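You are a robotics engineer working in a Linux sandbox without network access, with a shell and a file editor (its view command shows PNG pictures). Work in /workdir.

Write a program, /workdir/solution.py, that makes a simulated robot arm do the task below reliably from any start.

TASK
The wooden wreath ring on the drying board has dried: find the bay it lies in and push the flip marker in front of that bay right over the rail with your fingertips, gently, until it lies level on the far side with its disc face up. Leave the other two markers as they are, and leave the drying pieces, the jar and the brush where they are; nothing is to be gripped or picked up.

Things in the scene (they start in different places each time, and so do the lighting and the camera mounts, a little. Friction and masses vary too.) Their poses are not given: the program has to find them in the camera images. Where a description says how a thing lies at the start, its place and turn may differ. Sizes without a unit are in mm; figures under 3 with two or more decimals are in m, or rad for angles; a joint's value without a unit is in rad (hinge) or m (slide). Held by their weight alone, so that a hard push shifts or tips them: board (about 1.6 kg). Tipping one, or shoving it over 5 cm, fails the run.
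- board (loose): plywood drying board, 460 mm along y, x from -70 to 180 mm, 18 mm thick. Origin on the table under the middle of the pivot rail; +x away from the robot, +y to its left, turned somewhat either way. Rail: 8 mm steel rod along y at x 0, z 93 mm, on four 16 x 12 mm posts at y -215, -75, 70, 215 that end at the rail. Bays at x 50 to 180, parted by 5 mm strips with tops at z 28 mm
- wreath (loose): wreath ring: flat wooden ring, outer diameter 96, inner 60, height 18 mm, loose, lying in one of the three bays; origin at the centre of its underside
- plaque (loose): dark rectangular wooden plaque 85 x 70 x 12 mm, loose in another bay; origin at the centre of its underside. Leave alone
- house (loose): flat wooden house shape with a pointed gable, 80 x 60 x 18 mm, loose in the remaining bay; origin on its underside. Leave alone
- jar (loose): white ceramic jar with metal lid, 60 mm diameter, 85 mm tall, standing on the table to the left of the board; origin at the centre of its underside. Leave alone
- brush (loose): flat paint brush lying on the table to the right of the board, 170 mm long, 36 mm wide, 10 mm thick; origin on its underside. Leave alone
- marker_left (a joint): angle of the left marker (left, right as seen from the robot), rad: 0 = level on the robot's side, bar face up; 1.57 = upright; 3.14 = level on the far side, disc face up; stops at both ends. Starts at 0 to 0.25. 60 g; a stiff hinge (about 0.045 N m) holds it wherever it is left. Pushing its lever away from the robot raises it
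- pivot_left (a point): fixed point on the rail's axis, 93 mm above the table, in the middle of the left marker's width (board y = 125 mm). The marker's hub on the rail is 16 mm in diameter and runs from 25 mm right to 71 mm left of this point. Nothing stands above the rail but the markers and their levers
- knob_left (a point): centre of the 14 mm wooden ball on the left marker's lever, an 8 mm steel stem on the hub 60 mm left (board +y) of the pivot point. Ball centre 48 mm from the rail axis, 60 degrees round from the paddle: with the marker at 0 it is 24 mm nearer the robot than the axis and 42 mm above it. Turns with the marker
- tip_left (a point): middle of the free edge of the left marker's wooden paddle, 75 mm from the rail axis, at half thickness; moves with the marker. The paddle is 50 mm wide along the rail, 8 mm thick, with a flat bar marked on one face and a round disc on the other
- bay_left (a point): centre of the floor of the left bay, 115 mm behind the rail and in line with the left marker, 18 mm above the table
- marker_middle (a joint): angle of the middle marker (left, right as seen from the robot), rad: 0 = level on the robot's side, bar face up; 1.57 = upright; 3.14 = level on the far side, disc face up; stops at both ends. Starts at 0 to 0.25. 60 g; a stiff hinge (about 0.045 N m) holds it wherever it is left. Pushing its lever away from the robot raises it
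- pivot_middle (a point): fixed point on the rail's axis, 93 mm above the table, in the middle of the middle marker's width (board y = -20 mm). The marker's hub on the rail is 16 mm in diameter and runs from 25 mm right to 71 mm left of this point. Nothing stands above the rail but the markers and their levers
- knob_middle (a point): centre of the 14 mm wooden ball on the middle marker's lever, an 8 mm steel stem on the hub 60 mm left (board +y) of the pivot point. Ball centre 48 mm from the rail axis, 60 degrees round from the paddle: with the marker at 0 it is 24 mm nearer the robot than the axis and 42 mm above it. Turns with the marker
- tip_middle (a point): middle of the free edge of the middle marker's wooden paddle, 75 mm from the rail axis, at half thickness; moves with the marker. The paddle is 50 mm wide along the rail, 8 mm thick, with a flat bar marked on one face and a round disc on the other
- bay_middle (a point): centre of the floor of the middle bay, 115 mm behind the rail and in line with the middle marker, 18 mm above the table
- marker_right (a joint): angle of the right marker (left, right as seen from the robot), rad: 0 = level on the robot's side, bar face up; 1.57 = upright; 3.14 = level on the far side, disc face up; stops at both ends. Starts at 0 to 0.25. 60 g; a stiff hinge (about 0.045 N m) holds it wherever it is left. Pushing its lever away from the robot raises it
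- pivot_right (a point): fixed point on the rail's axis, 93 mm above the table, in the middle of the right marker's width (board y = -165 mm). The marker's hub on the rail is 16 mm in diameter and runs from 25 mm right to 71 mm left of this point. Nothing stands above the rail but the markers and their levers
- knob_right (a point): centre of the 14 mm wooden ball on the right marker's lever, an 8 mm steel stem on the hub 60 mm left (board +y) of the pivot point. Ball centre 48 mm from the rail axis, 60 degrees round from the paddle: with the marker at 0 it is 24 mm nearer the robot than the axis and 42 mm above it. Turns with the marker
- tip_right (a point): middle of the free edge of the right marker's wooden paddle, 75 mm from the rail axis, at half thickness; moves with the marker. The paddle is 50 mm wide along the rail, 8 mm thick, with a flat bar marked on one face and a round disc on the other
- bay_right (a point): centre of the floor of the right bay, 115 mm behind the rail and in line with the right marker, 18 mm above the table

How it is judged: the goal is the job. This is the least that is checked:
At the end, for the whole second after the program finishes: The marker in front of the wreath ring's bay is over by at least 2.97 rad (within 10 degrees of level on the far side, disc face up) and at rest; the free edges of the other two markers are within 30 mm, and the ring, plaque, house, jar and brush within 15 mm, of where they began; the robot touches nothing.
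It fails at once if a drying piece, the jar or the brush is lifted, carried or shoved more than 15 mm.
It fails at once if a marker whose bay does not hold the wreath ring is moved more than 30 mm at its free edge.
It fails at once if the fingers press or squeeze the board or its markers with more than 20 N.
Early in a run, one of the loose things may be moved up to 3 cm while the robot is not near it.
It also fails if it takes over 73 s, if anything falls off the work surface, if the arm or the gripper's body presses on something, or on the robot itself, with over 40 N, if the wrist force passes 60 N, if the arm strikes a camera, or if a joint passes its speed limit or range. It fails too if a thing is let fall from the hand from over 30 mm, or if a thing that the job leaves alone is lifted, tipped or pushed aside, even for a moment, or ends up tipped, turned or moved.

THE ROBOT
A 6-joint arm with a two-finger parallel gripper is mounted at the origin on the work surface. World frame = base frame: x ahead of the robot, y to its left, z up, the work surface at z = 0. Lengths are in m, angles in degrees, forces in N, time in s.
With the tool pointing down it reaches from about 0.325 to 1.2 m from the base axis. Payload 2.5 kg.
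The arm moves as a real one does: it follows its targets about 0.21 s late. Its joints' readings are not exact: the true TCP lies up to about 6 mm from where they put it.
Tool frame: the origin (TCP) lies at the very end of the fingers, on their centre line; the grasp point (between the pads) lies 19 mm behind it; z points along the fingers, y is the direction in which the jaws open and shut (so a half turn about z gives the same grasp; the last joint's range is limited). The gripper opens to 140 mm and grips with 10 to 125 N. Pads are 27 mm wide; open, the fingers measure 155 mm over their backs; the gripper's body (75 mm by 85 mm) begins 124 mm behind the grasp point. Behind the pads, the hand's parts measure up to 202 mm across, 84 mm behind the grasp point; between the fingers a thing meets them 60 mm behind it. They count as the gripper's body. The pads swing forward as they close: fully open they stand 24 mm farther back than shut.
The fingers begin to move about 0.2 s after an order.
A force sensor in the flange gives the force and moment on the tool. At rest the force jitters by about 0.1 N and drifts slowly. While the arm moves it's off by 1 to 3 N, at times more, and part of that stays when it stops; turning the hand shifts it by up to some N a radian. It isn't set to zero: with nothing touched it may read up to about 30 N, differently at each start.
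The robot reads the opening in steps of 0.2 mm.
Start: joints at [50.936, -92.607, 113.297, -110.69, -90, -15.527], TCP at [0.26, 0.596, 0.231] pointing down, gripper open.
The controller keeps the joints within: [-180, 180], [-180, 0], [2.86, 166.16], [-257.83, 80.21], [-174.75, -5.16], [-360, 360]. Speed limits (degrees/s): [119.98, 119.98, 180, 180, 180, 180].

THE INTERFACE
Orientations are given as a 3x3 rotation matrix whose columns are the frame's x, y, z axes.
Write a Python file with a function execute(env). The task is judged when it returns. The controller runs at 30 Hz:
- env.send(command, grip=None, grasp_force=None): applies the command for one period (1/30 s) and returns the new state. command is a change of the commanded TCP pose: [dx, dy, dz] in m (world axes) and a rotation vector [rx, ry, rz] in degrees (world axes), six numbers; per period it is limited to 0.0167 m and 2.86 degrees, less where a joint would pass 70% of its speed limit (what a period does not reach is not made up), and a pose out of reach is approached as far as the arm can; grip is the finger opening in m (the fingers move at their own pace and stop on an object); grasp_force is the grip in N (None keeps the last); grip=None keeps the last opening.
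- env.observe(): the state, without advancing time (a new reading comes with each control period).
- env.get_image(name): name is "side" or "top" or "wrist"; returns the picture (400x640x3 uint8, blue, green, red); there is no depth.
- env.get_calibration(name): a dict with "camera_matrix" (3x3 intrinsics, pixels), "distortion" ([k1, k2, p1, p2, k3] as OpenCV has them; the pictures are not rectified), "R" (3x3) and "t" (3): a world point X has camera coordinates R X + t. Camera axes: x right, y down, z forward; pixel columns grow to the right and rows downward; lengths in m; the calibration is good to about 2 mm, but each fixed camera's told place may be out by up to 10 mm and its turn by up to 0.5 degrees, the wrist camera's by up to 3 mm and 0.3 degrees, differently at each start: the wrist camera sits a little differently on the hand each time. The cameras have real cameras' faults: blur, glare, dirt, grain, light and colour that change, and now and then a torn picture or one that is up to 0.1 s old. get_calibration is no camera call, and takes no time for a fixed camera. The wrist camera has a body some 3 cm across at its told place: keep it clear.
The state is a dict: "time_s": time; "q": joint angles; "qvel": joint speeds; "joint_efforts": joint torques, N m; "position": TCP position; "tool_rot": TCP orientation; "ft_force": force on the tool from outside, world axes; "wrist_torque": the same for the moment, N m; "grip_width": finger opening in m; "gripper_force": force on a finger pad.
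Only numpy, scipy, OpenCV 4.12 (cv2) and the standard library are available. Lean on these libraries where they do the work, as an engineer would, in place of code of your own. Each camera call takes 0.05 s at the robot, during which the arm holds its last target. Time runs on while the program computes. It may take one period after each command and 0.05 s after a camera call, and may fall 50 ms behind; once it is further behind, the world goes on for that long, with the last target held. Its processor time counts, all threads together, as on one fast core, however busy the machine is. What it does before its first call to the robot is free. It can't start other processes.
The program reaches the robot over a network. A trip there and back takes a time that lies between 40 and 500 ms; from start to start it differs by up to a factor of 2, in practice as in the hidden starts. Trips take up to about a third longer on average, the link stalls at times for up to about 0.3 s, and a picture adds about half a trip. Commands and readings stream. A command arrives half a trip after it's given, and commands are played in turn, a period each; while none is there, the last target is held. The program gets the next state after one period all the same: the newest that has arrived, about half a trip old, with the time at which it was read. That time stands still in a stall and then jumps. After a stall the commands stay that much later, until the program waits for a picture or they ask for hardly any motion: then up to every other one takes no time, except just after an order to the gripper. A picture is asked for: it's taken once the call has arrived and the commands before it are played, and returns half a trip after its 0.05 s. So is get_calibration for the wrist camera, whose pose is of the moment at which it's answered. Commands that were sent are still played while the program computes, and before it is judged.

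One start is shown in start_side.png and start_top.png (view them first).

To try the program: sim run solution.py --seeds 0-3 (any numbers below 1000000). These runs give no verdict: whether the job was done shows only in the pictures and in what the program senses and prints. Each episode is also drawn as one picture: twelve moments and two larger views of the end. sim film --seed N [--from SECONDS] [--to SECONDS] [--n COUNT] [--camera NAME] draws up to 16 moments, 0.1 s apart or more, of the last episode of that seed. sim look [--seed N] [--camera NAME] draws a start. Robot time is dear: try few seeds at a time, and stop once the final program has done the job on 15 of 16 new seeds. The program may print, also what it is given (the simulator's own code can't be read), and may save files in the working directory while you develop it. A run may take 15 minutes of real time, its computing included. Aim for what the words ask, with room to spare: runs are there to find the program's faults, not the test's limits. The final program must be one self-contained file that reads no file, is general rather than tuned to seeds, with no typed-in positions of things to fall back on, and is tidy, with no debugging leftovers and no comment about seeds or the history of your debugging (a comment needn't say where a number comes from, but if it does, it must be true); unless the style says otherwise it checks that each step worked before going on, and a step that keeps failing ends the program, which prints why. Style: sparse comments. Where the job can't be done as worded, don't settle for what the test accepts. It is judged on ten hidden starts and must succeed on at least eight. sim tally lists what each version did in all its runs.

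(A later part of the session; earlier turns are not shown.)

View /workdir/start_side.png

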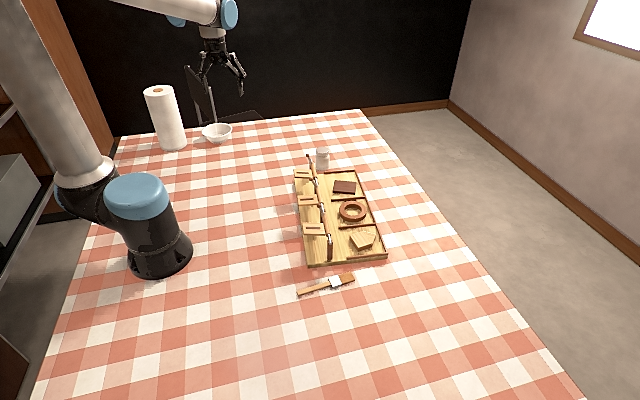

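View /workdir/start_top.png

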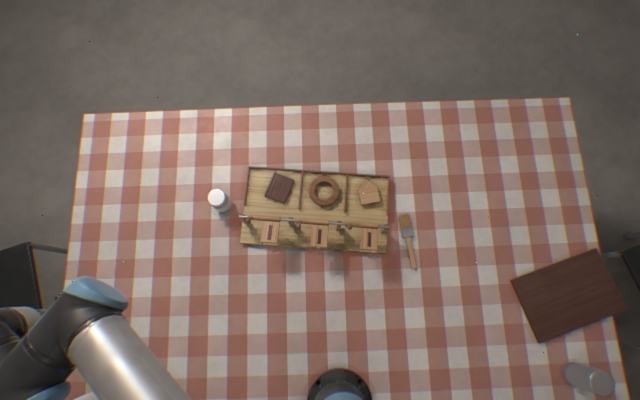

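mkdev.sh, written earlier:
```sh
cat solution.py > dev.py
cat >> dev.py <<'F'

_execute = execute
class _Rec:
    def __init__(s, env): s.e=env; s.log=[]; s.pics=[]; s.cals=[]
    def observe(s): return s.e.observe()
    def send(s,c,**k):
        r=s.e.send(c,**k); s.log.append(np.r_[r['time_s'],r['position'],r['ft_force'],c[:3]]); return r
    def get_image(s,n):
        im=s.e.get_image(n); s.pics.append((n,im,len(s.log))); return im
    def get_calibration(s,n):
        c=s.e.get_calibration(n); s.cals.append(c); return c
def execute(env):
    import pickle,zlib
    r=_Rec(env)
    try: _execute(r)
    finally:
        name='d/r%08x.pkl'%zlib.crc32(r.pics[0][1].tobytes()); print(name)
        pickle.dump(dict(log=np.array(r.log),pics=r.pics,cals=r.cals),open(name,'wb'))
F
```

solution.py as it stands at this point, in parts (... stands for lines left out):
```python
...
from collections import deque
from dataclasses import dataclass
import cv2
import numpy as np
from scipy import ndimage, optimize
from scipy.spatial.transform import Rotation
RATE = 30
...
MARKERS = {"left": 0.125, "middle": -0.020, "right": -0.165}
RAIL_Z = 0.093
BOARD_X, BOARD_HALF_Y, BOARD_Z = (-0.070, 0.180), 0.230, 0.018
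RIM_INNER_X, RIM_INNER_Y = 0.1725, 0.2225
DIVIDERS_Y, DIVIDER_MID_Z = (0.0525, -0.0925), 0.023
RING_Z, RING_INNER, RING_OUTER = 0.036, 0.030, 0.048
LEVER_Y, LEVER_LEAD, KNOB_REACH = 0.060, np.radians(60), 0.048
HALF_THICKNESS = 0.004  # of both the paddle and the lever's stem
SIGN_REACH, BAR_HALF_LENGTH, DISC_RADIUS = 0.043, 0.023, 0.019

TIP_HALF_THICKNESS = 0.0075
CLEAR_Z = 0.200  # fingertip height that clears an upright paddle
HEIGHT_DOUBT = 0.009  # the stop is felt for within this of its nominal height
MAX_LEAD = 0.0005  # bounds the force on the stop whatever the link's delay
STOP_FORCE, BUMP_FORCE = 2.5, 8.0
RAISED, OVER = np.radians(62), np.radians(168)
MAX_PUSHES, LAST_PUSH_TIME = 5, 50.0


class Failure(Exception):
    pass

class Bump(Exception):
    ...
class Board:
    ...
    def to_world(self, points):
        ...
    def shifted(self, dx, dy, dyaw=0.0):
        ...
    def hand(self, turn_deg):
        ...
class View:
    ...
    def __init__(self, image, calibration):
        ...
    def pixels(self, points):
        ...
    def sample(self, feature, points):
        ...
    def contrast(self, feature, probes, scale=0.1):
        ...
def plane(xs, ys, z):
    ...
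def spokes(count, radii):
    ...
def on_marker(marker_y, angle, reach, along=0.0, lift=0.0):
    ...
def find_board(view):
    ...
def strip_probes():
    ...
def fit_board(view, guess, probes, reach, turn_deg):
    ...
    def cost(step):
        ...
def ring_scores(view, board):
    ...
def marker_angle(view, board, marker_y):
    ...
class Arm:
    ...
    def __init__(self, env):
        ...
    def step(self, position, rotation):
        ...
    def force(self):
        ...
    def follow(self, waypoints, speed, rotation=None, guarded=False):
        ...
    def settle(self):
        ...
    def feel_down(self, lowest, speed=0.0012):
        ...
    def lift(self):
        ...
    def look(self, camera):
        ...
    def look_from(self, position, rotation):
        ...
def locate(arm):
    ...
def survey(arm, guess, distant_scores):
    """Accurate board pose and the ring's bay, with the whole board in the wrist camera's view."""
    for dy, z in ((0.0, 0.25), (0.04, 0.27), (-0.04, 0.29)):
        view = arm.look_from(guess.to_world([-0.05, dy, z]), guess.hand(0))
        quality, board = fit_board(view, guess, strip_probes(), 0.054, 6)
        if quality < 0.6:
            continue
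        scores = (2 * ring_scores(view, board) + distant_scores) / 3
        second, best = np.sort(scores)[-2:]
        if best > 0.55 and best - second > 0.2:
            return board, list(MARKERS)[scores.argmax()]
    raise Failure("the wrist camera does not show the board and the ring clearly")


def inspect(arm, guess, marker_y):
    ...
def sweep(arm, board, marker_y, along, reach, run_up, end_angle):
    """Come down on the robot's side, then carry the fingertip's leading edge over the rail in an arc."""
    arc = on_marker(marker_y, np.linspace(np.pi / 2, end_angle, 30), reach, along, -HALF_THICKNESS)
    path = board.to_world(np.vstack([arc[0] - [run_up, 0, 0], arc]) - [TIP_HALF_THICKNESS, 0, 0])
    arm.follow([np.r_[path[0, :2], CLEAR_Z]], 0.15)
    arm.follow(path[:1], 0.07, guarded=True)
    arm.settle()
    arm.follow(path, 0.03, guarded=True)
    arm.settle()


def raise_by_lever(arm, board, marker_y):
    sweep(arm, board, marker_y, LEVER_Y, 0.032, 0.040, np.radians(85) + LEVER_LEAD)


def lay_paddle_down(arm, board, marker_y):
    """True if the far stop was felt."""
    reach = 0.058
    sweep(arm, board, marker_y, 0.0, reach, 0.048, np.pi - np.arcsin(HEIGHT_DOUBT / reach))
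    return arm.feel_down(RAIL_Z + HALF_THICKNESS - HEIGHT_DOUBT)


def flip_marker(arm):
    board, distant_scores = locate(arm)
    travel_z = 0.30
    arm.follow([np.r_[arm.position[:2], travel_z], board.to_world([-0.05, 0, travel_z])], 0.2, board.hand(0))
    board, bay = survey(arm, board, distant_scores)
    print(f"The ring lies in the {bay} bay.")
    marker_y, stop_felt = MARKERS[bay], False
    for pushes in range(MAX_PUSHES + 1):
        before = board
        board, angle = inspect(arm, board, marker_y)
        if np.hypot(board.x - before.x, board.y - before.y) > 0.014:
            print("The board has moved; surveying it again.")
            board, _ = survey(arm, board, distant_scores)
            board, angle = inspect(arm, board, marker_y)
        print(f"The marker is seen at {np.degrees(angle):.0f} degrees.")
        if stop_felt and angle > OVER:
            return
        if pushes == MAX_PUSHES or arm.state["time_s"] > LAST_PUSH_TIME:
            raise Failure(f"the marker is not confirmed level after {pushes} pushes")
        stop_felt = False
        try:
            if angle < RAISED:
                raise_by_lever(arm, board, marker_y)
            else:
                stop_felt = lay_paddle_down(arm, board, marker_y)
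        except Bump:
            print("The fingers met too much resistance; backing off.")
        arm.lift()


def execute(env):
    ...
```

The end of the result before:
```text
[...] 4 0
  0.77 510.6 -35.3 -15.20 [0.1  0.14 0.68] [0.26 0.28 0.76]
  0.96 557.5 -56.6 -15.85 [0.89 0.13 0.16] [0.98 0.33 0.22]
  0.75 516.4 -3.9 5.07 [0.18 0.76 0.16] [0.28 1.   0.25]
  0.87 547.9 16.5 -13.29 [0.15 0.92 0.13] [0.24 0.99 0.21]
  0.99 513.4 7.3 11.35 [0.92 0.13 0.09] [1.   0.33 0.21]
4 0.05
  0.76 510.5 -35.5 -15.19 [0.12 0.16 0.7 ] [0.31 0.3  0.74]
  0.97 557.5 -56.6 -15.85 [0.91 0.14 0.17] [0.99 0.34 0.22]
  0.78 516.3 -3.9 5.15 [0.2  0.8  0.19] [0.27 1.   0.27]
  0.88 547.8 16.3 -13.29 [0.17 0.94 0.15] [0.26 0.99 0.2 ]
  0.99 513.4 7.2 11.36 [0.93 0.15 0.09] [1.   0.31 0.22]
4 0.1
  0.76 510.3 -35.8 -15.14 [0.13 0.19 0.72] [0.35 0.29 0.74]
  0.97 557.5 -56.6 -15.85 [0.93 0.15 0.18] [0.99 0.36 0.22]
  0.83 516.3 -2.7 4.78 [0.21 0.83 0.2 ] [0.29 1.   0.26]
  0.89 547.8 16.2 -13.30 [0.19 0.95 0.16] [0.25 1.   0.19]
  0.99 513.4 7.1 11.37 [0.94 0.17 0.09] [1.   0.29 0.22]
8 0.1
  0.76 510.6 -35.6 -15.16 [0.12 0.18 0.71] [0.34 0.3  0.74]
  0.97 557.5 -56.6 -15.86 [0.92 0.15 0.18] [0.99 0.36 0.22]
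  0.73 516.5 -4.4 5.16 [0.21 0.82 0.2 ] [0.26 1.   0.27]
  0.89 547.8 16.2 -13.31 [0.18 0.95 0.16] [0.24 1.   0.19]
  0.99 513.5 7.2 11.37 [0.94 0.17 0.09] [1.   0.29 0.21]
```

```bash
cd /workdir; sed -i 's/smooth + 12/smooth + 5/; s/if quality < 0.6:/if quality < 0.55:/' solution.py; sh mkdev.sh; (sim run dev.py --seeds 2;sim run dev.py --seeds 4-5) | tee out.txt; python3 ev.py $(grep -o 'd/r.*pkl' out.txt)
```

View /workdir/m0.png

```text
seed 2: ran (36.84 s, 0.72 s of it while the program computed)
  peaks (forces smoothed over 0.04 s; joint_speed as a share of its limit): {'wrist_N': 4.24, 'joint_speed': 0.43}
  printed:
    The ring lies in the middle bay.
    The marker is seen at 9 degrees.
    The marker is seen at 83 degrees.
    The marker is seen at 180 degrees.
    Done: the marker lies on its far stop, disc face up.
    d/radb1d654.pkl
seed 2 drawn, picture: /workdir/pics/film_7_2.png
1 run
seed 4: ran (37.19 s, 0.69 s of it while the program computed)
  peaks (forces smoothed over 0.04 s; joint_speed as a share of its limit): {'wrist_N': 5.05, 'joint_speed': 0.37}
  printed:
    The ring lies in the left bay.
    The marker is seen at 7 degrees.
    The marker is seen at 82 degrees.
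    The marker is seen at 180 degrees.
    Done: the marker lies on its far stop, disc face up.
    d/r0e693ca1.pkl
seed 5: ran (36.6 s, 0.74 s of it while the program computed)
  peaks (forces smoothed over 0.04 s; joint_speed as a share of its limit): {'wrist_N': 5.17, 'joint_speed': 0.4}
  printed:
    The ring lies in the middle bay.
    The marker is seen at 18 degrees.
    The marker is seen at 85 degrees.
    The marker is seen at 180 degrees.
    Done: the marker lies on its far stop, disc face up.
    d/r307c0737.pkl
seed 4 drawn, picture: /workdir/pics/film_9_4.png
seed 5 drawn, picture: /workdir/pics/film_9_5.png
2 run
d/radb1d654.pkl
 top 0.78 [0.15 0.92 0.13] survey 0.87 [0.23 0.99 0.2 ] pose 0.548 0.016 -13.3 d -18.6 -1.4 0.2
   fit 0.82 d 9.3 -0.3  angle 9 q 0.87
   fit 0.87 d 9.0 0.2  angle 83 q 0.89
   fit 0.85 d 8.9 -0.7  angle 180 q 0.89
   lowest z 94.5 t 33.2 peak dFz 4.3 max stall 0.65 first t 0.34
d/r0e693ca1.pkl
 top 0.82 [0.89 0.13 0.16] survey 0.97 [0.99 0.22 0.19] pose 0.557 -0.057 -15.9 d 5.2 -2.2 0.6
   fit 0.94 d 4.8 0.1  angle 7 q 0.82
   fit 0.95 d 4.7 -0.2  angle 82 q 0.92
   fit 0.92 d 1.8 0.4  angle 180 q 0.92
   lowest z 94.6 t 33.4 peak dFz 5.1 max stall 0.77 first t 0.35
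d/r307c0737.pkl
 top 0.65 [0.18 0.75 0.16] survey 0.74 [0.28 1.   0.3 ] pose 0.517 -0.004 5.2 d 6.4 -5.1 0.7
   fit 0.91 d -0.9 6.9  angle 18 q 0.98
   fit 0.82 d -0.7 6.3  angle 85 q 0.88
   fit 0.75 d -0.6 7.1  angle 180 q 0.96
   lowest z 94.4 t 33.0 peak dFz 4.5 max stall 0.80 first t 0.28
```

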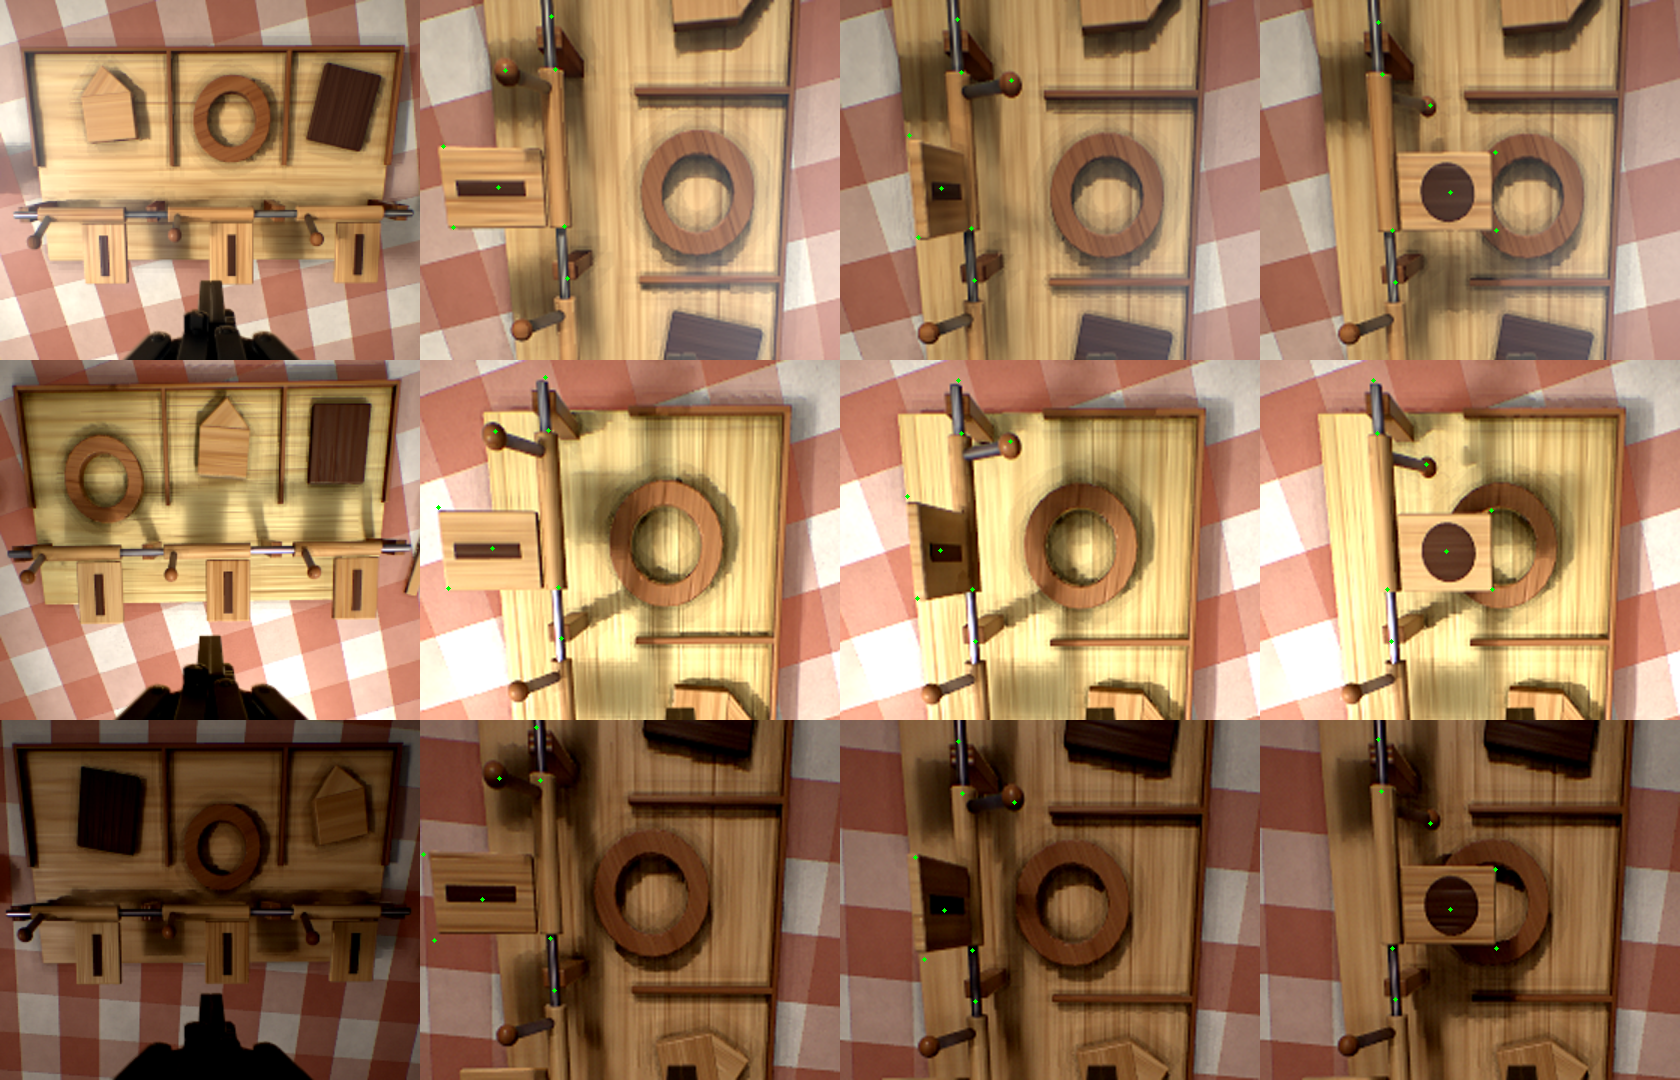

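```bash
cd /workdir; python3 - <<'E'
s=open('solution.py').read()
s=s.replace("np.radians(168)","np.radians(172)").replace("5, 50.0","5, 48.0")
s=s.replace("# bounds the force on the stop whatever the link's delay","# target ahead of the newest reading; limits the force on the stop")
s=s.replace('''    marker_y, stop_felt =''','''    if arm.state["grip_width"] > 0.003:
        raise Failure("the fingers did not shut")
    marker_y, stop_felt =''')
open('solution.py','w').write(s)
E
md5sum solution.py; sim run solution.py --seeds 100-103 | tee o1.txt
cat > sheet.py <<'E'
import sys,re,cv2,numpy as np,subprocess
rows=[]
for sd,f in re.findall(r'seed (\d+) drawn, picture: (\S+)',open(sys.argv[1]).read()):
    im=cv2.imread(f); z=lambda x,y:cv2.resize(im[y+50:y+200,x+110:x+260],(450,450),interpolation=cv2.INTER_CUBIC)
    r=np.hstack([z(0,0),z(900,450),im[675:1125,80:480],im[675:1125,700:1100]]);cv2.putText(r,sd,(5,30),0,1,(0,255,0),2);rows.append(r)
cv2.imwrite('m.png',np.vstack(rows))
E
python3 sheet.py o1.txt
```

View /workdir/m.png

```text
1afacf21de4ad640a796f96cce464bb1  solution.py
seed 100: ran (36.59 s, 0.69 s of it while the program computed)
  peaks (forces smoothed over 0.04 s; joint_speed as a share of its limit): {'wrist_N': 5.63, 'joint_speed': 0.41}
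  printed:
    The ring lies in the middle bay.
    The marker is seen at 14 degrees.
    The marker is seen at 82 degrees.
    The marker is seen at 177 degrees.
    Done: the marker lies on its far stop, disc face up.
seed 101: ran (36.62 s, 0.68 s of it while the program computed)
  peaks (forces smoothed over 0.04 s; joint_speed as a share of its limit): {'wrist_N': 5.52, 'joint_speed': 0.44}
  printed:
    The ring lies in the right bay.
    The marker is seen at 8 degrees.
    The marker is seen at 81 degrees.
    The marker is seen at 180 degrees.
    Done: the marker lies on its far stop, disc face up.
seed 102: ran (36.93 s, 0.68 s of it while the program computed)
  peaks (forces smoothed over 0.04 s; joint_speed as a share of its limit): {'wrist_N': 5.86, 'joint_speed': 0.43}
  printed:
    The ring lies in the middle bay.
    The marker is seen at 2 degrees.
    The marker is seen at 83 degrees.
    The marker is seen at 178 degrees.
    Done: the marker lies on its far stop, disc face up.
seed 103: ran (37.1 s, 0.69 s of it while the program computed)
  peaks (forces smoothed over 0.04 s; joint_speed as a share of its limit): {'wrist_N': 6.29, 'joint_speed': 0.35}
  printed:
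    The ring lies in the left bay.
    The marker is seen at 8 degrees.
    The marker is seen at 84 degrees.
    The marker is seen at 178 degrees.
    Done: the marker lies on its far stop, disc face up.
seed 100 drawn, picture: /workdir/pics/film_13_100.png
seed 101 drawn, picture: /workdir/pics/film_13_101.png
seed 102 drawn, picture: /workdir/pics/film_13_102.png
seed 103 drawn, picture: /workdir/pics/film_13_103.png
4 run
```

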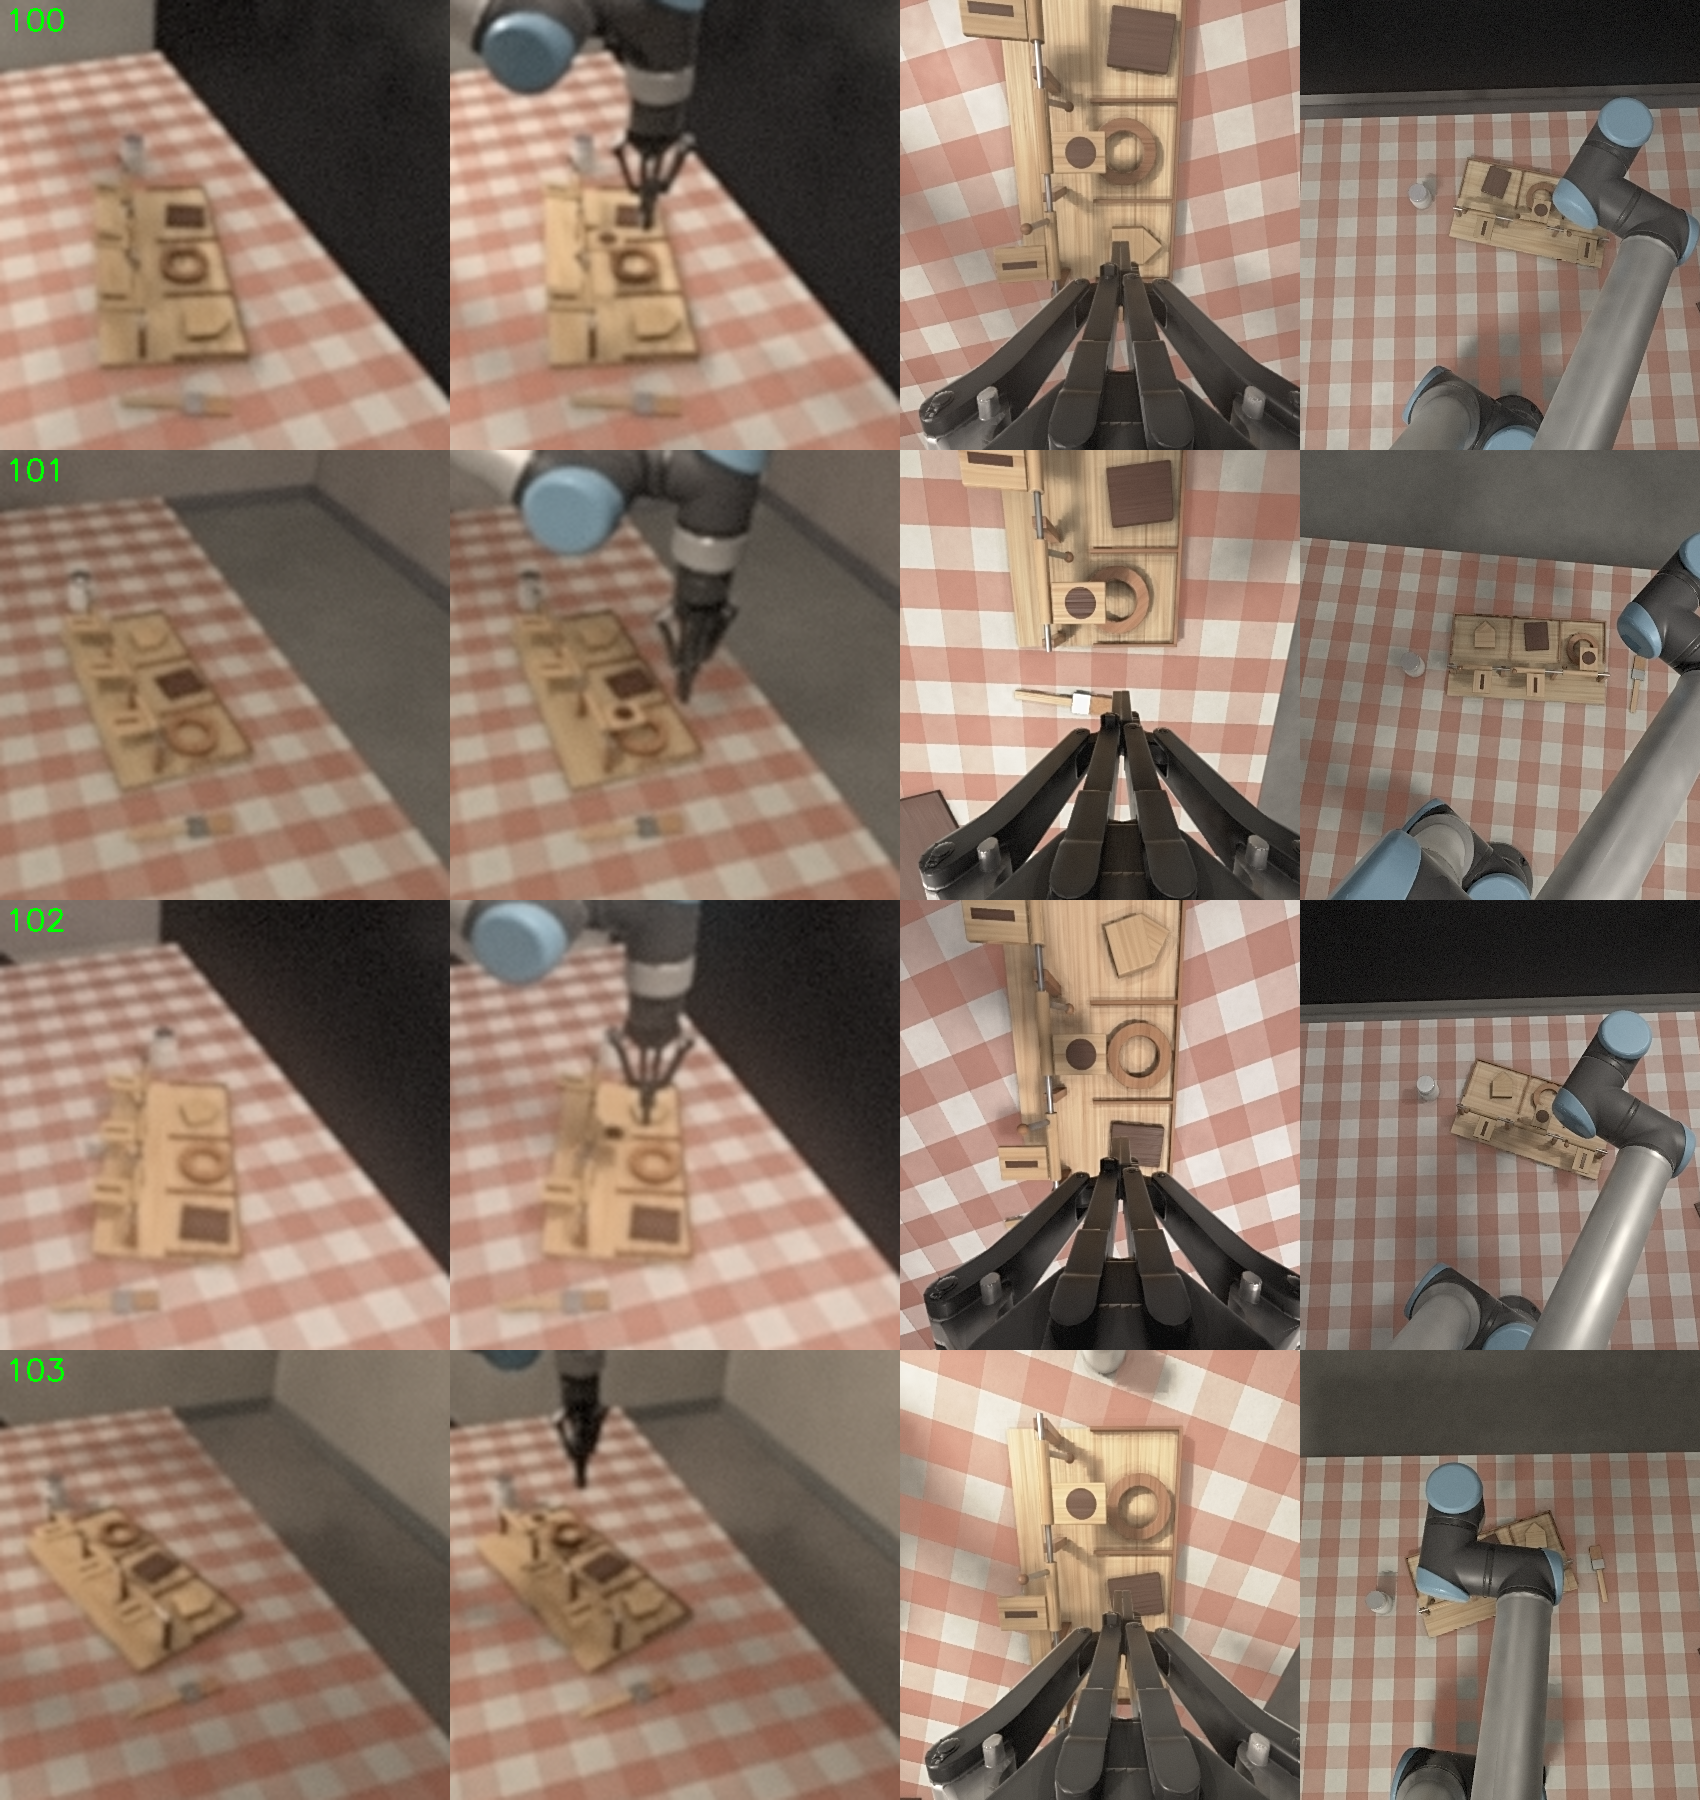

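```bash
cd /workdir; sim run solution.py --seeds 104-107 | tee o2.txt; python3 sheet.py o2.txt
```

View /workdir/m.png

```text
seed 104: ran (36.53 s, 0.91 s of it while the program computed)
  peaks (forces smoothed over 0.04 s; joint_speed as a share of its limit): {'wrist_N': 4.91, 'joint_speed': 0.43}
  printed:
    The ring lies in the middle bay.
    The marker is seen at 7 degrees.
    The marker is seen at 82 degrees.
    The marker is seen at 179 degrees.
    Done: the marker lies on its far stop, disc face up.
seed 105: ran (36.66 s, 0.67 s of it while the program computed)
  peaks (forces smoothed over 0.04 s; joint_speed as a share of its limit): {'wrist_N': 6.02, 'joint_speed': 0.49}
  printed:
    The ring lies in the right bay.
    The marker is seen at 14 degrees.
    The marker is seen at 85 degrees.
    The marker is seen at 176 degrees.
    Done: the marker lies on its far stop, disc face up.
seed 106: ran (43.73 s, 0.88 s of it while the program computed)
  peaks (forces smoothed over 0.04 s; joint_speed as a share of its limit): {'wrist_N': 5.69, 'joint_speed': 0.41}
  printed:
    The ring lies in the middle bay.
    The marker is seen at 4 degrees.
    The fingers met too much resistance; backing off.
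    The marker is seen at 15 degrees.
    The marker is seen at 85 degrees.
    The marker is seen at 176 degrees.
    Done: the marker lies on its far stop, disc face up.
seed 107: ran (36.29 s, 0.77 s of it while the program computed)
  peaks (forces smoothed over 0.04 s; joint_speed as a share of its limit): {'wrist_N': 4.24, 'joint_speed': 0.36}
  printed:
    The ring lies in the left bay.
    The marker is seen at 10 degrees.
    The marker is seen at 83 degrees.
    The marker is seen at 180 degrees.
    Done: the marker lies on its far stop, disc face up.
seed 104 drawn, picture: /workdir/pics/film_17_104.png
seed 105 drawn, picture: /workdir/pics/film_17_105.png
seed 106 drawn, picture: /workdir/pics/film_17_106.png
seed 107 drawn, picture: /workdir/pics/film_17_107.png
4 run
```

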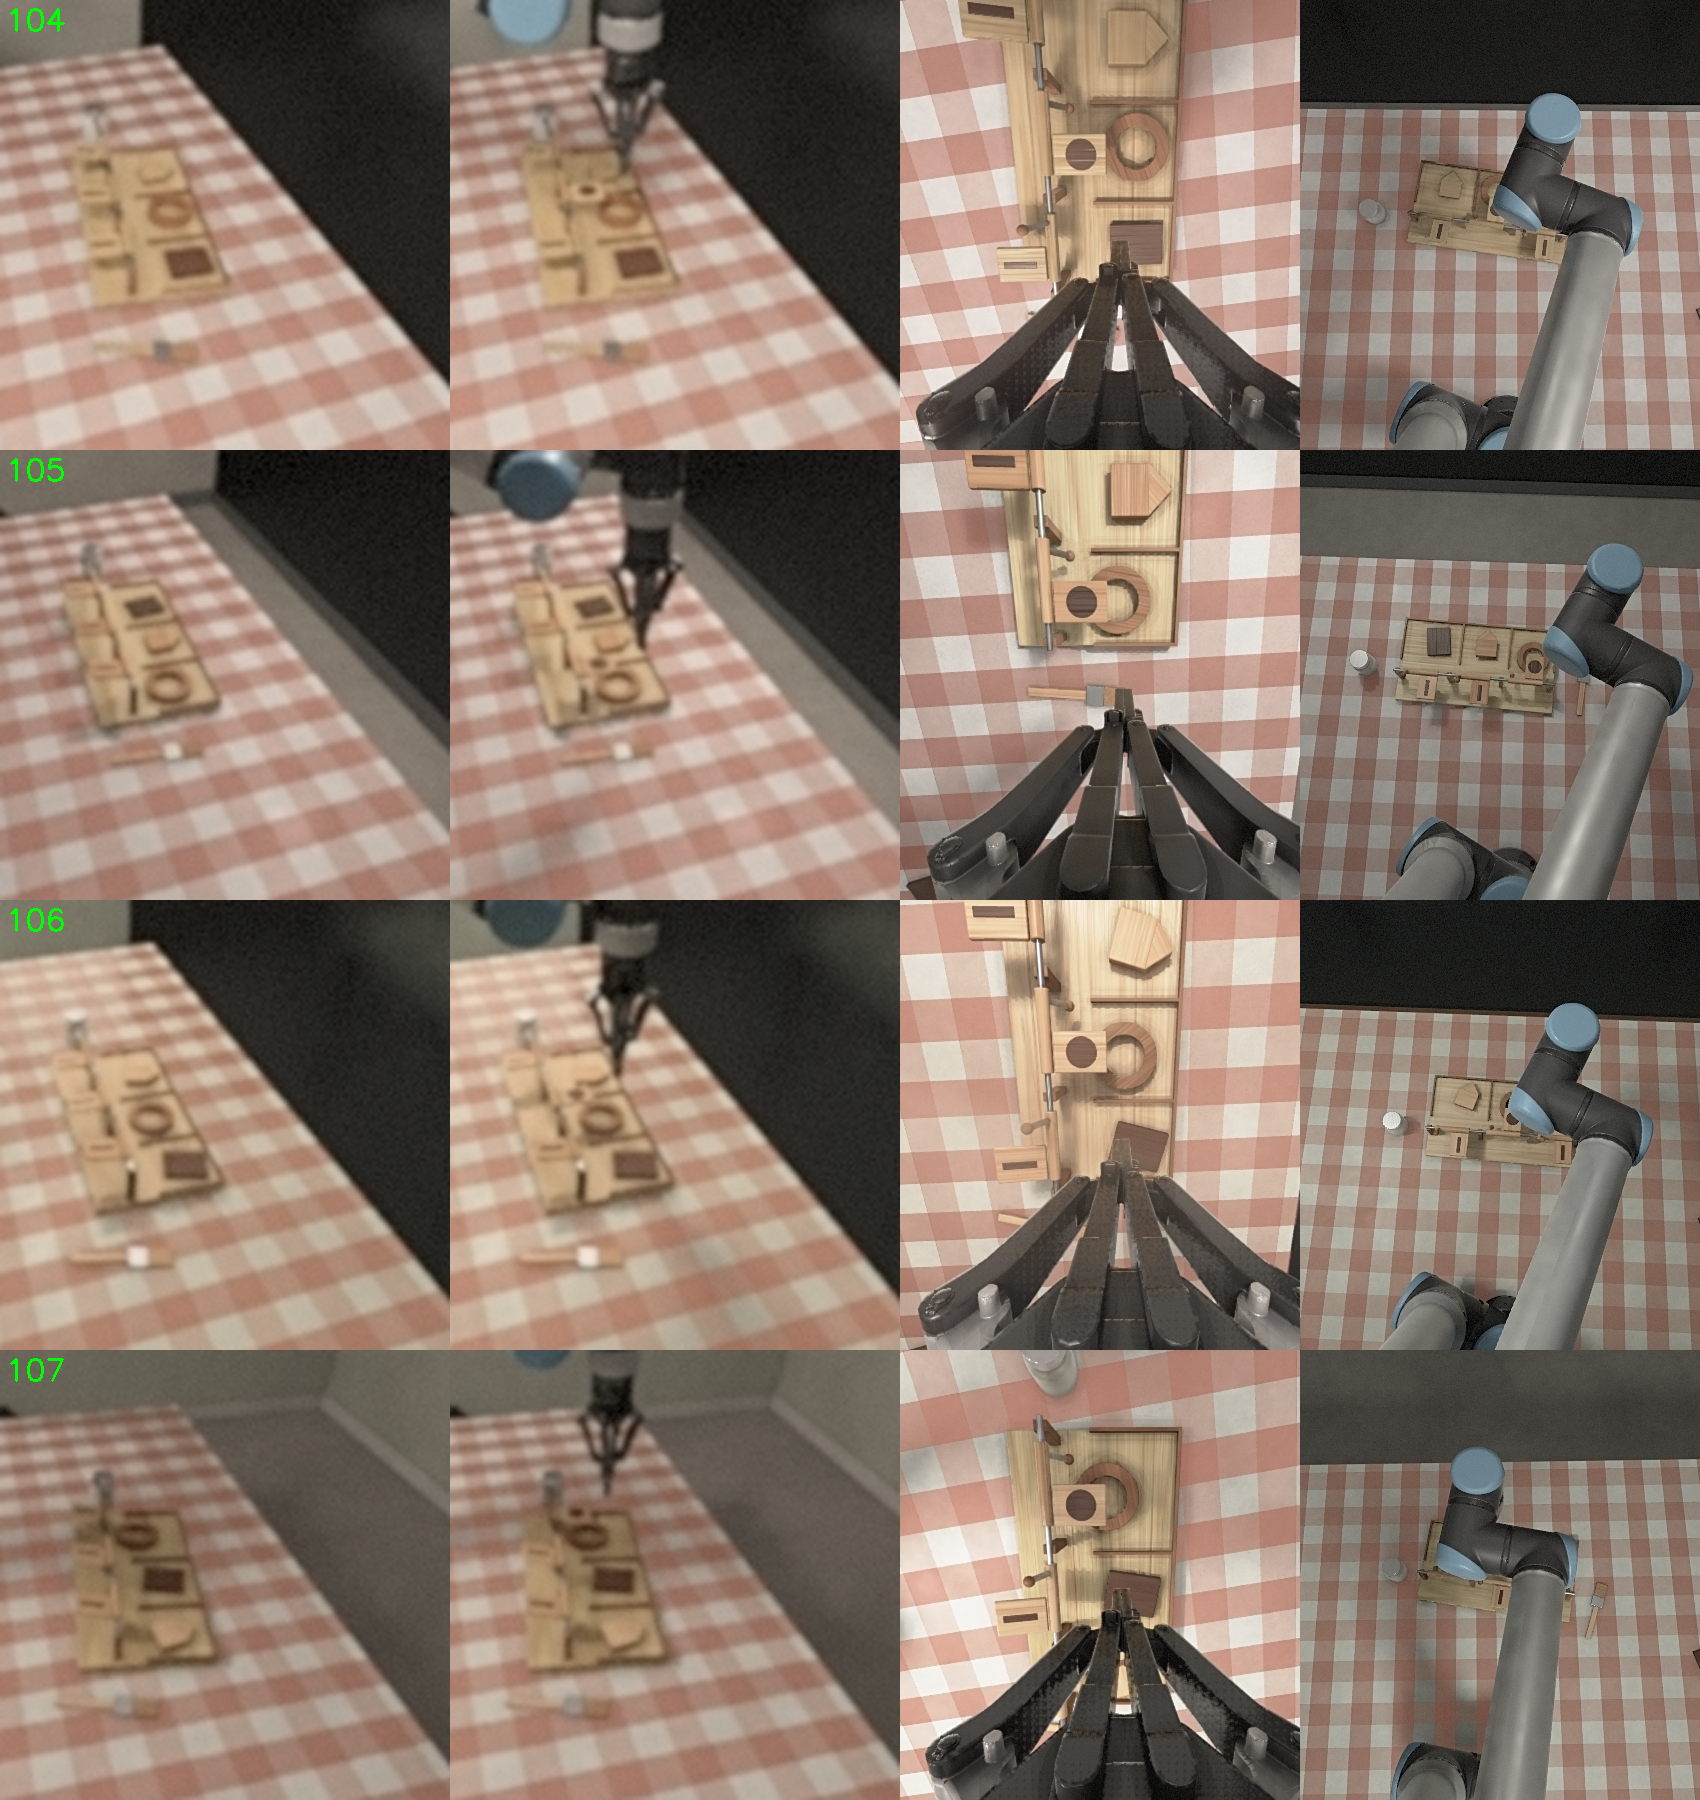

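```bash
cd /workdir; sim film --seed 106 --from 10.2 --to 12.8 --n 12 --camera wrist; sh mkdev.sh; sim run dev.py --seeds 106 | tee out.txt; python3 - <<'E'
import pickle,re,numpy as np
np.set_printoptions(precision=1,suppress=True,linewidth=150)
L=pickle.load(open(re.search(r'd/r\S+pkl',open('out.txt').read())[0],'rb'))['log']
m=np.where((L[:,0]>10.6)&(L[:,0]<12.8))[0]
for r in L[m]: print('%.2f'%r[0],r[1:4]*1e3,r[4:7]-L[m[0],4:7],r[7:]*1e3)
E
```

```text
picture: /workdir/pics/part_0_106.png
seed 106: ran (43.68 s, 0.82 s of it while the program computed)
  peaks (forces smoothed over 0.04 s; joint_speed as a share of its limit): {'wrist_N': 5.69, 'joint_speed': 0.41}
  printed:
    The ring lies in the middle bay.
    The marker is seen at 4 degrees.
    The fingers met too much resistance; backing off.
    The marker is seen at 15 degrees.
    The marker is seen at 84 degrees.
    The marker is seen at 176 degrees.
    Done: the marker lies on its far stop, disc face up.
    d/re281e24d.pkl
seed 106 drawn, picture: /workdir/pics/film_18_106.png
1 run
10.63 [487.2  68.8 143.9] [0. 0. 0.] [ 0.   0.  -1.2]
10.66 [487.2  68.8 141.7] [ 0.  -0.7 -0.1] [ 0.   0.  -0.9]
10.69 [487.1  68.8 138.9] [ 0.6 -1.1 -0.8] [ 0.   0.  -0.5]
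10.72 [487.1  68.8 136.5] [ 0.3 -1.2 -0.2] [ 0.   0.  -0.2]
10.76 [487.1  68.8 134.2] [ 0.7 -0.5 -0.6] [0. 0. 0.]
10.79 [487.   68.8 132.2] [ 0.2 -0.3 -1.4] [0. 0. 0.]
10.82 [487.   68.8 130.6] [ 0.2 -1.4 -0.8] [0. 0. 0.]
10.86 [487.   68.8 129.3] [ 0.1 -1.8 -0.2] [0. 0. 0.]
10.89 [487.   68.8 128.2] [-0.1 -1.5 -0.4] [0. 0. 0.]
10.93 [487.   68.8 127.3] [-0.1 -1.9  0. ] [0. 0. 0.]
10.97 [487.   68.8 126.6] [-0.5 -1.6 -0.4] [0. 0. 0.]
11.00 [487.   68.8 126.1] [-0.4 -1.8 -0.3] [0. 0. 0.]
11.03 [487.   68.8 125.9] [-0.4 -1.7 -0.3] [0. 0. 0.]
11.06 [487.   68.8 125.7] [-0.4 -1.9 -0.4] [0. 0. 0.]
11.09 [487.   68.8 125.5] [-0.4 -1.9 -0.1] [0. 0. 0.]
11.12 [487.   68.8 125.3] [-0.1 -1.3  0.2] [0. 0. 0.]
11.16 [487.   68.8 125.2] [-0.1 -1.4  0.3] [ 0. -0.  0.]
11.19 [487.   68.8 125.2] [ 0.1 -1.5  0.2] [ 0.1 -0.   0. ]
11.22 [487.   68.8 125.1] [-0.2 -1.6  0.1] [ 0.2 -0.   0. ]
11.26 [487.1  68.8 125.1] [-0.1 -1.6 -0.1] [ 0.2 -0.   0. ]
11.30 [487.1  68.8 125.1] [ 0.3 -1.5  0.4] [ 0.3 -0.   0. ]
11.32 [487.1  68.8 125. ] [-0.1 -1.6  0.1] [ 0.4 -0.   0. ]
11.36 [487.1  68.8 125. ] [-0.4 -1.8  0.3] [ 0.5 -0.   0. ]
11.39 [487.2  68.8 125. ] [ 0.1 -1.4 -0.3] [ 0.5 -0.   0. ]
11.43 [487.4  68.8 125. ] [-0.3 -1.2 -0. ] [ 0.6 -0.   0. ]
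11.46 [487.5  68.8 125. ] [ 0.1 -1.2 -0.7] [ 0.7 -0.   0. ]
11.49 [487.8  68.8 125. ] [ 0.1 -1.4 -0.5] [ 0.7 -0.   0. ]
11.53 [488.1  68.7 125. ] [ 0.1 -1.3 -0.2] [ 0.8 -0.   0. ]
11.56 [488.4  68.7 125. ] [-0.1 -1.1 -0.2] [ 0.8 -0.   0. ]
11.59 [488.8  68.7 125. ] [ 0.6 -0.7 -0.6] [ 0.9 -0.   0. ]
11.62 [489.3  68.7 125. ] [ 0.2 -0.8 -0.6] [ 1. -0.  0.]
11.66 [489.9  68.7 125. ] [ 0.2 -0.7 -0.4] [ 1. -0.  0.]
11.69 [490.5  68.6 125. ] [ 0.2 -1.5 -0.5] [ 1.1 -0.   0. ]
11.73 [491.3  68.6 125. ] [-0.8 -1.  -0.3] [ 1.1 -0.1  0. ]
11.76 [491.9  68.6 125. ] [-0.1 -0.9 -0.6] [ 1.2 -0.1  0. ]
11.79 [492.7  68.5 125. ] [ 0.1 -0.9 -0. ] [ 1.2 -0.1  0. ]
11.83 [493.8  68.5 125. ] [-0.  -0.9  0.1] [ 1.3 -0.1  0. ]
11.86 [494.5  68.5 125. ] [-0.4 -0.9  0. ] [ 1.3 -0.1  0. ]
11.89 [495.4  68.4 125. ] [-0.3 -0.7  0.1] [ 1.3 -0.1  0. ]
11.93 [496.7  68.4 125. ] [ 0.1 -0.8 -0.6] [ 1.4 -0.1  0. ]
11.96 [497.5  68.3 125. ] [-0.1 -0.6 -0.5] [ 1.4 -0.1  0. ]
11.99 [498.7  68.3 125. ] [-2.2 -0.3  0.1] [ 1.4 -0.1  0. ]
12.03 [499.7  68.2 125. ] [-6.9  1.   6.3] [ 1.5 -0.1  0. ]
12.07 [501.2  68.2 125. ] [-4.6 -0.7  3.7] [0. 0. 1.]
12.09 [502.1  68.2 125. ] [-3.9 -0.5  3.1] [0.  0.  0.4]
12.12 [503.5  68.1 125. ] [-3.1 -0.4  3.7] [0.  0.  1.1]
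12.16 [504.8  68.  125. ] [-2.8 -0.5  3.1] [0.  0.  1.8]
12.16 [504.8  68.  125. ] [-2.8 -0.5  3.1] [0.  0.  2.5]
12.16 [504.8  68.  125. ] [-2.8 -0.5  3.1] [0.  0.  3.2]
12.16 [504.8  68.  125. ] [-2.8 -0.5  3.1] [0.  0.  3.7]
12.29 [508.2  67.9 126.3] [-1.7 -0.9 -0.5] [0.  0.  4.2]
12.33 [508.7  67.8 127. ] [-0.8 -0.9 -1.3] [0.  0.  4.6]
12.36 [509.   67.8 127.4] [-0.2 -0.9 -2. ] [0.  0.  4.9]
12.40 [509.2  67.8 128.2] [-0.6  0.2 -2.3] [0.  0.  5.2]
12.43 [509.3  67.8 129.2] [-0.3 -0.3 -2.2] [0.  0.  5.3]
12.46 [509.4  67.8 130.3] [-1.3 -0.6 -3.3] [0.  0.  5.3]
12.49 [509.4  67.8 132.1] [-1.2 -1.  -1.6] [0.  0.  5.2]
12.53 [509.5  67.8 134.5] [-0.7 -1.  -2.4] [0.  0.  4.9]
12.56 [509.6  67.8 137.5] [-0.1 -0.4 -1.4] [0.  0.  4.6]
12.59 [509.8  67.8 140.9] [-0.5 -0.9 -1.9] [0.  0.  4.2]
12.62 [509.9  67.8 144.8] [-0.5 -1.9 -1.4] [0.  0.  3.7]
12.67 [510.   67.8 150.1] [ 0.1 -2.3 -0.9] [0.  0.  3.2]
12.70 [510.1  67.7 154.6] [ 0.8 -0.7 -0.6] [0.  0.  2.5]
12.72 [510.1  67.7 158.1] [ 0.1 -0.2  0.1] [0.  0.  1.8]
12.77 [510.3  67.7 164. ] [ 0.4 -0.9  0.4] [0.  0.  1.1]
12.79 [510.3  67.7 167.5] [-0.7 -0.8 -0. ] [0.  0.  0.4]
```

```bash
cd /workdir; python3 - <<'E'
s=open('solution.py').read()
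s=s.replace("np.vstack([arc[0] - [run_up, 0, 0], arc])","np.vstack([arc[0] + run_up, arc])")
s=s.replace("arm.follow(path, 0.03, guarded=True)","arm.follow(path, 0.02, guarded=True)")
s=s.replace("    sweep(arm, board, marker_y, LEVER_Y, 0.032, 0.040, np","    # The run-up climbs with the knob, so that friction on the finger does not hold it down.\n    run_up = [(-0.040, 0, -0.026), (-0.008, 0, 0)]\n    sweep(arm, board, marker_y, LEVER_Y, 0.032, run_up, np")
s=s.replace("reach, 0.048, np.pi","reach, [(-0.048, 0, 0)], np.pi").replace("5, 48.0","5, 46.0")
open('solution.py','w').write(s)
E
sh mkdev.sh; sim run dev.py --seeds 106 | tee out.txt; python3 - <<'E'
import pickle,re,numpy as np
np.set_printoptions(precision=1,suppress=True,linewidth=150)
L=pickle.load(open(re.search(r'd/r\S+pkl',open('out.txt').read())[0],'rb'))['log']
f0=L[np.searchsorted(L[:,0],11.6),4:7]
for t in np.arange(10,38,.5):
    m=(L[:,0]>=t)&(L[:,0]<t+.5)
    if m.any(): F=L[m,4:7]-f0;k=np.linalg.norm(F,axis=1).argmax();print(t,L[m][k,1:4]*1e3,F[k])
E
```

```text
seed 106: ran (41.13 s, 0.82 s of it while the program computed)
  peaks (forces smoothed over 0.04 s; joint_speed as a share of its limit): {'wrist_N': 5.27, 'joint_speed': 0.41}
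  printed:
    The ring lies in the middle bay.
    The marker is seen at 4 degrees.
    The marker is seen at 84 degrees.
    The marker is seen at 177 degrees.
    Done: the marker lies on its far stop, disc face up.
    d/re281e24d.pkl
seed 106 drawn, picture: /workdir/pics/film_19_106.png
1 run
10.0 [487.3  68.7 186.9] [0.2 0.7 1.3]
10.5 [487.3  68.7 126. ] [-0.2 -1.4  0.8]
11.0 [487.1  68.8 114. ] [-0.4 -1.1  0.1]
11.5 [487.5  68.8  99.3] [0.  0.1 0.5]
12.0 [491.6  68.6 102.7] [-0.5  0.6 -1. ]
12.5 [499.1  68.3 108.8] [-1.5  0.4 -0.4]
13.0 [509.   67.8 116.9] [-2.2  0.8 -0.3]
13.5 [516.2  67.5 122.6] [-2.6  0.4 -0.6]
14.0 [530.1  66.9 125. ] [-3.1 -0.2 -0.6]
14.5 [538.4  66.5 124. ] [-2.8  0.1  0.3]
15.0 [553.6  65.8 115.9] [-2.2  0.8  0.9]
15.5 [554.7  65.8 114.7] [-1.9  0.6  0.6]
16.0 [555.   65.7 146.6] [-0.6 -0.6 -2. ]
16.5 [557.5  60.1 199. ] [-0.2  1.9  0.6]
17.0 [563.2  47.1 199.8] [-1.2  1.9 -0. ]
17.5 [616.5 -74.7 200.1] [ 1.  -0.8 -0. ]
18.0 [621.7 -87.3 200. ] [-0.8  1.4  0.3]
18.5 [617.5 -84.7 200. ] [-0.5 -1.7  0.2]
19.0 [509.9 -13.  200.4] [-2.   1.5  0. ]
19.5 [477.7   8.1 196.2] [-1.5  0.1  1.6]
20.0 [477.    8.5 185.1] [-1.3 -0.1  1.7]
20.5 [476.6   8.8 151.5] [-0.4  0.3  0.5]
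21.0 [476.9   8.7 151. ] [-0.6  0.3 -0.2]
21.5 [484.8   8.4 151. ] [-1.7  0.5  0.6]
22.0 [486.9   8.3 151. ] [-1.5 -0.1 -0.5]
22.5 [497.7   7.8 151. ] [-1.5  0.3  0.2]
23.0 [516.   7. 151.] [-1.5 -0.   1.8]
23.5 [525.9   6.5 151.1] [-2.5  0.2  1.3]
24.0 [540.2   5.9 149.8] [-2.1 -0.8  0.3]
24.5 [558.4   5.1 142.7] [-1.9  1.3  1.1]
25.0 [567.2   4.7 136.3] [-0.6  1.1  1.9]
25.5 [576.3   4.3 126.2] [-0.3  0.3  2.2]
26.0 [580.2   4.1 119.8] [-1.   0.1  1.6]
26.5 [583.9   3.9 110.9] [-1.1 -0.6  1.2]
27.0 [585.2   3.9 106.2] [0.5 0.4 2.1]
27.5 [585.3   3.8 105.6] [0.  0.1 2.2]
28.0 [585.3   3.9 105.4] [-0.2  0.8  1.9]
28.5 [585.3   3.8 104.4] [0.5 0.5 2. ]
29.0 [585.3   3.9 103.9] [0.8 0.9 1.7]
29.5 [585.3   3.9 103.2] [0.5 0.5 2.1]
30.0 [585.3   3.8 102.6] [0.4 0.5 2.1]
30.5 [585.3   3.9 102.4] [ 0.4 -0.2  2.4]
31.0 [585.3   3.8 101.8] [0.  0.1 1.8]
31.5 [585.3   3.9 101.1] [-0.4 -0.3  1.9]
32.0 [585.3   3.9 100.4] [-0.6 -0.1  1.9]
32.5 [585.3   3.8  99.8] [-0.7  0.2  1.9]
33.0 [585.3   3.8  99.5] [-0.3 -0.2  1.6]
33.5 [585.3   3.9  98.5] [-0.7 -0.1  1.8]
34.0 [585.3   3.9  98.1] [-0.6  0.7  2. ]
34.5 [585.3   3.8  97.7] [-0.5  0.6  1.8]
35.0 [585.3   3.8  96.6] [-0.4  0.1  2.1]
35.5 [585.3   3.8  96.1] [-0.3  0.7  2. ]
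36.0 [585.3   3.8  95.7] [-0.6  0.4  1.6]
36.5 [585.3   3.8  95.1] [-0.   0.3  2.1]
37.0 [585.4   3.8  94.4] [-2.2  0.7  5.4]
37.5 [585.4   3.8  94.4] [-2.8  0.7  6.1]
```

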